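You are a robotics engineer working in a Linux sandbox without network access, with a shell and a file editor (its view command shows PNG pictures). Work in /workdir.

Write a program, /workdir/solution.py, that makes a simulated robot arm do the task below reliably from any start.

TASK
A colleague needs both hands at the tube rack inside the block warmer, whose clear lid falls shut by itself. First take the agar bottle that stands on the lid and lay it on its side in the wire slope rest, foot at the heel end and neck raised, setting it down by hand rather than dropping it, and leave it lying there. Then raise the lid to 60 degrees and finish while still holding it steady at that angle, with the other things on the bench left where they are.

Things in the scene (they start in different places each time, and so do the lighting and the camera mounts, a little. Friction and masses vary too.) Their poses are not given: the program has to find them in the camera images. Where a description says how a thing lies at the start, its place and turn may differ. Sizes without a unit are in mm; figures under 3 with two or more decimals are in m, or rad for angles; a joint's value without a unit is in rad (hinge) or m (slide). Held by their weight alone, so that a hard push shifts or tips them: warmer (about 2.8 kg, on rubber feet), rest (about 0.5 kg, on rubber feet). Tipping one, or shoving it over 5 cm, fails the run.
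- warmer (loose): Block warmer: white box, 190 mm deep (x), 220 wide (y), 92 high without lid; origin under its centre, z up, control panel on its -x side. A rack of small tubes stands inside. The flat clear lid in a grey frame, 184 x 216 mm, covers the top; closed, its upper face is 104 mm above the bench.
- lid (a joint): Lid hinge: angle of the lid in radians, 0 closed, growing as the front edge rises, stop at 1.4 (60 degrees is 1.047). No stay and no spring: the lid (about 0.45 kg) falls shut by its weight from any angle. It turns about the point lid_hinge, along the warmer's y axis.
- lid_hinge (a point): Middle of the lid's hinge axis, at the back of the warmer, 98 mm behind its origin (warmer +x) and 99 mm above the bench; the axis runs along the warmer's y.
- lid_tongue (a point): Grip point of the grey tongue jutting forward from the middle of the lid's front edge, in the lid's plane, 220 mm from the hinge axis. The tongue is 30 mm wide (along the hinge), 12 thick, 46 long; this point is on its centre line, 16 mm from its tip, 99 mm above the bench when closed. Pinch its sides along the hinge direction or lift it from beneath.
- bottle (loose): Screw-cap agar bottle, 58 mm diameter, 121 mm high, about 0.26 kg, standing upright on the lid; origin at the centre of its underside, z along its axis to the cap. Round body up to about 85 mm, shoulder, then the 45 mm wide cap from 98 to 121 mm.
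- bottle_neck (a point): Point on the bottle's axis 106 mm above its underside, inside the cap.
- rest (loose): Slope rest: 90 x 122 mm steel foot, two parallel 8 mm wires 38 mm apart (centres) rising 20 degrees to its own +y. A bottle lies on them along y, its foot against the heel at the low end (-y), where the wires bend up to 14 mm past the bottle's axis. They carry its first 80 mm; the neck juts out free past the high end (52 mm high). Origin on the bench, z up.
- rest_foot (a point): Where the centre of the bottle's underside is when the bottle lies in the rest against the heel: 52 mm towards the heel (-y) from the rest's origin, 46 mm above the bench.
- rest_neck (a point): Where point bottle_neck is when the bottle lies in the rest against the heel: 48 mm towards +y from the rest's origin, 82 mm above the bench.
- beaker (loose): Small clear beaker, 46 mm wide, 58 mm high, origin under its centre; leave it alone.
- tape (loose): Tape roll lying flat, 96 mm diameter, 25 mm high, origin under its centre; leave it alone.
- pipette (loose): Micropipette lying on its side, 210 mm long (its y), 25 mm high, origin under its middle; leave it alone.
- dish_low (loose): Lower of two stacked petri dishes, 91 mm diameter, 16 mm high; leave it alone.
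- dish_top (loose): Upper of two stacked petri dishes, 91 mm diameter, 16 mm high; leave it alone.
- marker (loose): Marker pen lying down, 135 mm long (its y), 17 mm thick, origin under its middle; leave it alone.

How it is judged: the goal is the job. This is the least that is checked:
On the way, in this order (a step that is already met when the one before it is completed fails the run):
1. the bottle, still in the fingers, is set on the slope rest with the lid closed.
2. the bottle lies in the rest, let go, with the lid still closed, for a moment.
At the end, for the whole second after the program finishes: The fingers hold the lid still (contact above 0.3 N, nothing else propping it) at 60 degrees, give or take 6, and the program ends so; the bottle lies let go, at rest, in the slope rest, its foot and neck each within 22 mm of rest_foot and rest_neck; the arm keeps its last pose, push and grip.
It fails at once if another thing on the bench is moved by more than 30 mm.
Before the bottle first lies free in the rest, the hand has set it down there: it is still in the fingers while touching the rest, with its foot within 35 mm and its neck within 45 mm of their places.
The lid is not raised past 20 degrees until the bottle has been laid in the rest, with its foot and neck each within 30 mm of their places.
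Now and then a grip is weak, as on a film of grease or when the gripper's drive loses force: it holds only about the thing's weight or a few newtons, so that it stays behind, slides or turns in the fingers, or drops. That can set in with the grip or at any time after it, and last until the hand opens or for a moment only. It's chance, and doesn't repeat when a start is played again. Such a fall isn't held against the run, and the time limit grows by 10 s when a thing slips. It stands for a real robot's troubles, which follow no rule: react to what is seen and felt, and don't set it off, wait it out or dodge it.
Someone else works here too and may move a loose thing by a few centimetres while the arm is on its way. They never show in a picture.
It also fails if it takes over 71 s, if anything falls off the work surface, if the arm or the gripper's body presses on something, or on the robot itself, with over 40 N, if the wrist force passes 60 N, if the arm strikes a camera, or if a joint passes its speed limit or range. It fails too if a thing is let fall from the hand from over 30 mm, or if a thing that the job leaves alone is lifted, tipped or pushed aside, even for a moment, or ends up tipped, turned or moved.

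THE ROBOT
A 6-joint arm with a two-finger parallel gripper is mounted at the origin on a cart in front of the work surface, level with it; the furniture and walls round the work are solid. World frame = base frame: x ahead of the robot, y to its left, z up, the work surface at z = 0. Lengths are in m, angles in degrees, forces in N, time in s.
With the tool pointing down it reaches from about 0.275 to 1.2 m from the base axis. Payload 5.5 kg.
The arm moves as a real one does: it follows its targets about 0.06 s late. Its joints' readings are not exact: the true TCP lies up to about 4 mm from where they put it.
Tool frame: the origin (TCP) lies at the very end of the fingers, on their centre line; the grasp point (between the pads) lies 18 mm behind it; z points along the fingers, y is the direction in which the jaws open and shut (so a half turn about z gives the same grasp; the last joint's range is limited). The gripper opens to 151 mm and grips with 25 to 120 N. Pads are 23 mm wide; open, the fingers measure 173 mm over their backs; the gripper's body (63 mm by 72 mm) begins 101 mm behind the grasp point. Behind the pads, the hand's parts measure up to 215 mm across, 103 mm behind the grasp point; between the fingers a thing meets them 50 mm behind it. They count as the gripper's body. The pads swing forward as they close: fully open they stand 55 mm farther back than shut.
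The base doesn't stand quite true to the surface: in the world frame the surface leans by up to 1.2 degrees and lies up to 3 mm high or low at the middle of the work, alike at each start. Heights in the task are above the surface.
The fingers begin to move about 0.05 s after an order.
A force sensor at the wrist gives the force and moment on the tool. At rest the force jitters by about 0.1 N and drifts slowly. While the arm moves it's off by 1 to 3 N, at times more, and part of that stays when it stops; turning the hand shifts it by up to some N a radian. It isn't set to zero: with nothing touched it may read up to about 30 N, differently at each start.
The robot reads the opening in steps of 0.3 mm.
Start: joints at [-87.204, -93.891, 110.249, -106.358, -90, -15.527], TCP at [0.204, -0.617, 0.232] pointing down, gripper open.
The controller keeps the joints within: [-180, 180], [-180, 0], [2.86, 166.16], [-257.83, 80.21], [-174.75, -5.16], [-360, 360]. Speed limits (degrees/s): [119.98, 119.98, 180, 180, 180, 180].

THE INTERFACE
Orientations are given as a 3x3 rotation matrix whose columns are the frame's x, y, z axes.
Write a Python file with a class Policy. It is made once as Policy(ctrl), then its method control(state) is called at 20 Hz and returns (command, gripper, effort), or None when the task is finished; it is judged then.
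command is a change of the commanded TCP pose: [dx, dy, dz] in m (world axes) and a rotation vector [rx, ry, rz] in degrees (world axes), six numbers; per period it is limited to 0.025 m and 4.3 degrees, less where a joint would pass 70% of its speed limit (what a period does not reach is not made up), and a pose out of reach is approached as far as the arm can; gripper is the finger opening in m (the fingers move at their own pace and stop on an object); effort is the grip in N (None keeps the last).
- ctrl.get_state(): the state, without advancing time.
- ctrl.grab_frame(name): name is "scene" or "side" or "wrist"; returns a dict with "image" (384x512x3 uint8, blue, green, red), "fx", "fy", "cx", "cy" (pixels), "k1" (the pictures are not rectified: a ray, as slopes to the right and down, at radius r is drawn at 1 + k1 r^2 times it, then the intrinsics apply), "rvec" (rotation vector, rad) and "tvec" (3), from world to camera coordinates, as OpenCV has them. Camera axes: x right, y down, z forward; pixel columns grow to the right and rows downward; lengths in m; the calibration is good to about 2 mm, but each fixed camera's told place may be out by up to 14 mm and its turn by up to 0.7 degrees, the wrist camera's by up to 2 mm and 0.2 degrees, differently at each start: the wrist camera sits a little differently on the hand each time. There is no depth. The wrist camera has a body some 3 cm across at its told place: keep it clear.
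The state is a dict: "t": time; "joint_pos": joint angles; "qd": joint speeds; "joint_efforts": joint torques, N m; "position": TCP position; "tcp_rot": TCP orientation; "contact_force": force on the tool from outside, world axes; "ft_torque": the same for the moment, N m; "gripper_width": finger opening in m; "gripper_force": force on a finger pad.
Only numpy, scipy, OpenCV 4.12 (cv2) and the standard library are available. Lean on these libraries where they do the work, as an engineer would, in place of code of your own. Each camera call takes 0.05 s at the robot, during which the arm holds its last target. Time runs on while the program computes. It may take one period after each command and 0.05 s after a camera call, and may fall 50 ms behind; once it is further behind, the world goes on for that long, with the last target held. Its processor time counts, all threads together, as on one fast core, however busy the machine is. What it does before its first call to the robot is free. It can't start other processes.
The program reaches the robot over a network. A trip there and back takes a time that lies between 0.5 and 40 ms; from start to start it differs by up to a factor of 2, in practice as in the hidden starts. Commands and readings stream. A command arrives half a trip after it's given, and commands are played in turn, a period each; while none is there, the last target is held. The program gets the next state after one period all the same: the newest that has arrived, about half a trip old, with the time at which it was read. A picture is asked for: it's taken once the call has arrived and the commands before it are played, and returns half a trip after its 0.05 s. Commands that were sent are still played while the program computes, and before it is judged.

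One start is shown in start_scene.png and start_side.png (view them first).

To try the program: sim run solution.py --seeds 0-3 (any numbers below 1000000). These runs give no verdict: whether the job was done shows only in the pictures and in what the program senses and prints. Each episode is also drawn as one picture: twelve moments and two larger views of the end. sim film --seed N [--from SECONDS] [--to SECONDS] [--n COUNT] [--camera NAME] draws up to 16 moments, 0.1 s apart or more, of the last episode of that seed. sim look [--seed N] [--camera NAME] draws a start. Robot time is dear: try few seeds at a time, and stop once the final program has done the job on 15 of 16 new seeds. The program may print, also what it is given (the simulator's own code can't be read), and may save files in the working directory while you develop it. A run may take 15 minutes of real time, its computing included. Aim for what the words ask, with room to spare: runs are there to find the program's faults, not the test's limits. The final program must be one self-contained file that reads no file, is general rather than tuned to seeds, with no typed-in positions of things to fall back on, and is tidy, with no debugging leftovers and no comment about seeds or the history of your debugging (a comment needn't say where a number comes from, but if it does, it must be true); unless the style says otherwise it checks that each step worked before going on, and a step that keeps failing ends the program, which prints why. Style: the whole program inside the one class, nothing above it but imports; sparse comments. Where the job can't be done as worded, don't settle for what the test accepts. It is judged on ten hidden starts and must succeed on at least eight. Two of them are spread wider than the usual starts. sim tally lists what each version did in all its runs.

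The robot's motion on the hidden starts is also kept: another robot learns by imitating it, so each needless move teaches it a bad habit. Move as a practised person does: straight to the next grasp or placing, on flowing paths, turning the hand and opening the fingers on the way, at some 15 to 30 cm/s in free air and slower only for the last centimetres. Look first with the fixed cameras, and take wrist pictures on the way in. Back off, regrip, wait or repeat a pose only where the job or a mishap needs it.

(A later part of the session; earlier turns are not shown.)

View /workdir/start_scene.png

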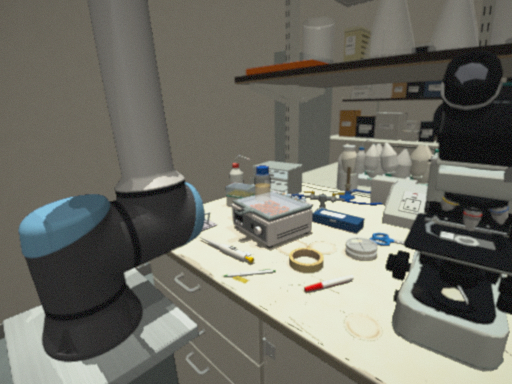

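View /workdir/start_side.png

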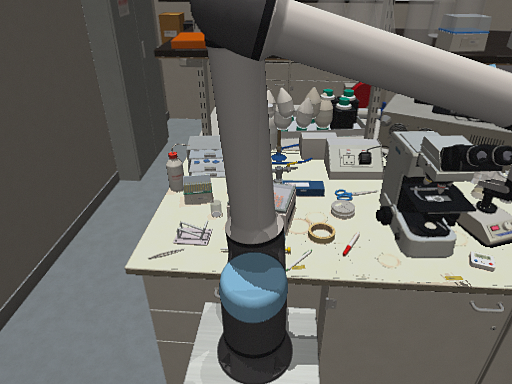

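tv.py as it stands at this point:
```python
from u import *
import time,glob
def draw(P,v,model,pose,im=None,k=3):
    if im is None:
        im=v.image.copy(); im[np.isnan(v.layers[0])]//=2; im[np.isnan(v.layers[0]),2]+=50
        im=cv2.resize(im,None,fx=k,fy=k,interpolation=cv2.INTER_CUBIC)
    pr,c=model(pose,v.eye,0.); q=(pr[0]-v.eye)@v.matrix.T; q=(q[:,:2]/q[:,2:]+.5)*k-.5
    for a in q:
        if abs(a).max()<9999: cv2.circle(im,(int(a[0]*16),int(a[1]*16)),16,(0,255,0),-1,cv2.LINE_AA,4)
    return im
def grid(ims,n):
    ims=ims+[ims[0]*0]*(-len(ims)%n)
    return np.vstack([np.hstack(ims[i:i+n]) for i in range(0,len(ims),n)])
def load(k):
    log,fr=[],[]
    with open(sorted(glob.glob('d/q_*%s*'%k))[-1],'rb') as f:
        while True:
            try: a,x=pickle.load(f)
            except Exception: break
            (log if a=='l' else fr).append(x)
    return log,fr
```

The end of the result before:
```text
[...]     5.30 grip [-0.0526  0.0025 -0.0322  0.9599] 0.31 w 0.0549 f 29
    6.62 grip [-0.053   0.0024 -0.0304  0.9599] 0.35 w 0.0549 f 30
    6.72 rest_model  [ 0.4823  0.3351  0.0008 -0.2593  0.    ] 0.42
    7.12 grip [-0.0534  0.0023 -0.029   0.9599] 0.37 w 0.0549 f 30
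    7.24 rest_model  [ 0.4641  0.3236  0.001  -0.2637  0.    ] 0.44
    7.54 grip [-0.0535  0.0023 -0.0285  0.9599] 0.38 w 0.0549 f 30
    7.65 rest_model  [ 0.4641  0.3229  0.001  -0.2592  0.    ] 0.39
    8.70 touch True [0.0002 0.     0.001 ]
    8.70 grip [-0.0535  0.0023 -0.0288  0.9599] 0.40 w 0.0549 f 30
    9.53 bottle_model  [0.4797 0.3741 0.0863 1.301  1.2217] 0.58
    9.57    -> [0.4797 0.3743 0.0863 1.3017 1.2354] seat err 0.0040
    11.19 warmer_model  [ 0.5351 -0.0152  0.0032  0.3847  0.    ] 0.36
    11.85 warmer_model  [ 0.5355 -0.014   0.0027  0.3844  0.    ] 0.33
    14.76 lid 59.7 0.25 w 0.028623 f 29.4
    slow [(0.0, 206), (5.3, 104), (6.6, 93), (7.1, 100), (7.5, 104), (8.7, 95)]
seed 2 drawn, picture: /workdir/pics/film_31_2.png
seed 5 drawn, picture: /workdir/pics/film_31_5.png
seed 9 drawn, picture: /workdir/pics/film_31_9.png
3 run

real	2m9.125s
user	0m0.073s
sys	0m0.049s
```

```bash
cd /workdir; cat >> tv.py <<'E'
import importlib,solution
class C:
    def grab_frame(s,n): return s.f
def run(g):
    try:
        while True: next(g)
    except StopIteration as e: return e.value
def mk(f):
    c=C(); c.f=f; P=solution.Policy(c); P.state=f['st']; P.pose=f['pose']; P.mount=f['mount']; P.woke=0
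    for k,x in f['est'].items(): setattr(P,k,x)
    v=P.look(f['name']); v.image=cv2.undistort(f['image'],np.array([[f['fx'],0,f['cx']],[0,f['fy'],f['cy']],[0,0,1]]),np.array([f['k1'],0,0,0]))
    return P,v
E
cat > m.py <<'E'
from tv import *
A=[];B=[];L=[]
for k in ('57951','36102','35667'):
    log,fr=load(k); w=[f for f in fr if f['name']=='wrist'][1:]
    P,v=mk(w[7]); g=P.grip
    for i in range(3): run(P.see_grip(v))
    print(g,P.grip)
    A.append(draw(P,v,P.bottle_model,P.held(v.hand),k=3)[300:1000,600:1100])
    gp=[l['pose'] for l in log if l['gripper_force']>5][0]; T=P.held(gp)
    vs=[mk(f)[1] for f in w[:3]]
    d=T[:2]-vs[2].eye[:2]; d/=np.linalg.norm(d); M=np.array([[d[0],d[1],0],[-d[1],d[0],0],[0,0,1]])
    for model in (P.cap_model,P.bottle_model):
      for i in range(3):
        c=np.r_[T[:3],0,0]; sight=c[:3]-vs[i].eye; out=[]
        for e in (-.02,.02):
            c0=c+np.r_[e*sight,0,0]; c1,s=run(P.fit(vs[i],model,c0,.02,.006,0,2,.003))
            c1,s=P.polish([vs[i]],model,c1,[np.r_[.012*sight,0,0],np.r_[.004*np.cross(sight,(0,0,1)),0,0],.001*P.UP])
            out+=[(M@(c1-T)[:3]*1000).round(1),round(s,2)]
        print(model.__name__,i,*out)
    B.append(draw(P,vs[2],P.bottle_model,c1,k=3)[300:1000,600:1100])
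    P,v=mk(w[-1]); a,s=run(P.see_lid(v)); L.append(draw(P,v,P.lid_model,np.r_[P.warmer[:4],a],k=2)[300:700,180:940])
    print([round(float(P.match(v,P.lid_model,np.r_[P.warmer[:4],np.radians(a)],.002)[0]),2) for a in range(40,75)])
L=np.hstack(L); im=np.hstack(A+B[:1]); cv2.imwrite('a.png',np.vstack([im,cv2.resize(L,(2000,350))]))
E
python3 m.py
```

View /workdir/a.png

```text
[-0.0444  0.0016 -0.0421  0.9599] [-0.0438  0.0014 -0.0441  0.9599]
cap_model 0 [ 2.9 -0.5 -1.8] 0.6 [ 2.8 -0.4 -1.7] 0.6
cap_model 1 [15.8 -1.9 -2.8] 0.64 [16.5 -1.8 -2.9] 0.64
cap_model 2 [ 9.2 -2.1 -1.4] 0.65 [ 9.6 -2.  -1.4] 0.65
bottle_model 0 [11.6 -1.7 -2.4] 0.52 [12.1 -1.7 -2.6] 0.53
bottle_model 1 [ 3.9 -1.4 -0.5] 0.53 [ 4.1 -1.4 -0.7] 0.53
bottle_model 2 [ 3.4 -1.7 -0.9] 0.52 [ 3.4 -1.8 -0.9] 0.52
[-0.04, -0.08, -0.1, -0.11, -0.11, -0.01, -0.03, -0.04, -0.04, -0.02, -0.01, -0.04, -0.1, -0.04, 0.01, -0.02, 0.02, -0.06, -0.06, 0.14, 0.28, 0.17, -0.06, -0.11, -0.05, -0.06, -0.01, 0.02, -0.06, -0.03, -0.03, 0.11, 0.04, 0.0, 0.0]
[-0.0443  0.0018 -0.0408  0.9599] [-0.0443  0.0018 -0.0408  0.9599]
cap_model 0 [ 7.8 -0.9 -2.9] 0.7 [ 6.8 -0.9 -2.7] 0.7
cap_model 1 [14.8 -1.9 -1.6] 0.65 [13.5 -1.9 -1.3] 0.65
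cap_model 2 [ 5.5 -2.5  0.2] 0.62 [ 5.9 -2.5  0.1] 0.62
bottle_model 0 [ 41.3  -2.  -12. ] 0.54 [ 42.3  -2.2 -12.4] 0.55
bottle_model 1 [16.3 -1.6 -2.3] 0.53 [15.8 -1.6 -2.1] 0.53
bottle_model 2 [ 4.7 -1.8  0.2] 0.49 [ 4.7 -1.8  0.2] 0.49
[-0.04, -0.03, -0.05, -0.07, -0.03, -0.04, -0.0, 0.01, -0.01, -0.01, -0.03, -0.04, -0.04, 0.01, 0.02, -0.01, 0.05, 0.05, 0.02, 0.25, 0.29, 0.11, -0.08, -0.09, -0.05, -0.11, -0.02, -0.01, -0.08, -0.02, -0.0, 0.02, 0.03, 0.0, -0.06]
[-0.0535  0.0023 -0.0285  0.9599] [-0.0535  0.0023 -0.0289  0.9599]
cap_model 0 [-6.8 -0.5  0.7] 0.55 [-7.5 -0.5  1. ] 0.56
cap_model 1 [-10.7  -1.6   0.2] 0.56 [-11.5  -1.5   0.4] 0.56
cap_model 2 [ 2.9 -2.1 -0.4] 0.54 [ 4.  -2.  -0.4] 0.54
bottle_model 0 [13.7 -2.5 -4.1] 0.48 [13.8 -2.5 -4.1] 0.48
bottle_model 1 [ 9.6 -1.5 -1.4] 0.45 [ 9.5 -1.5 -1.3] 0.46
bottle_model 2 [ 2.2 -1.5 -0.4] 0.47 [ 2.2 -1.5 -0.4] 0.47
[-0.04, -0.02, -0.04, -0.07, -0.01, 0.02, -0.0, 0.02, 0.0, -0.01, -0.02, -0.06, -0.09, -0.01, 0.0, -0.04, -0.03, -0.0, -0.02, 0.15, 0.24, 0.08, -0.08, -0.09, -0.03, -0.08, -0.02, 0.0, -0.06, -0.02, -0.04, -0.07, -0.07, -0.07, -0.07]
```

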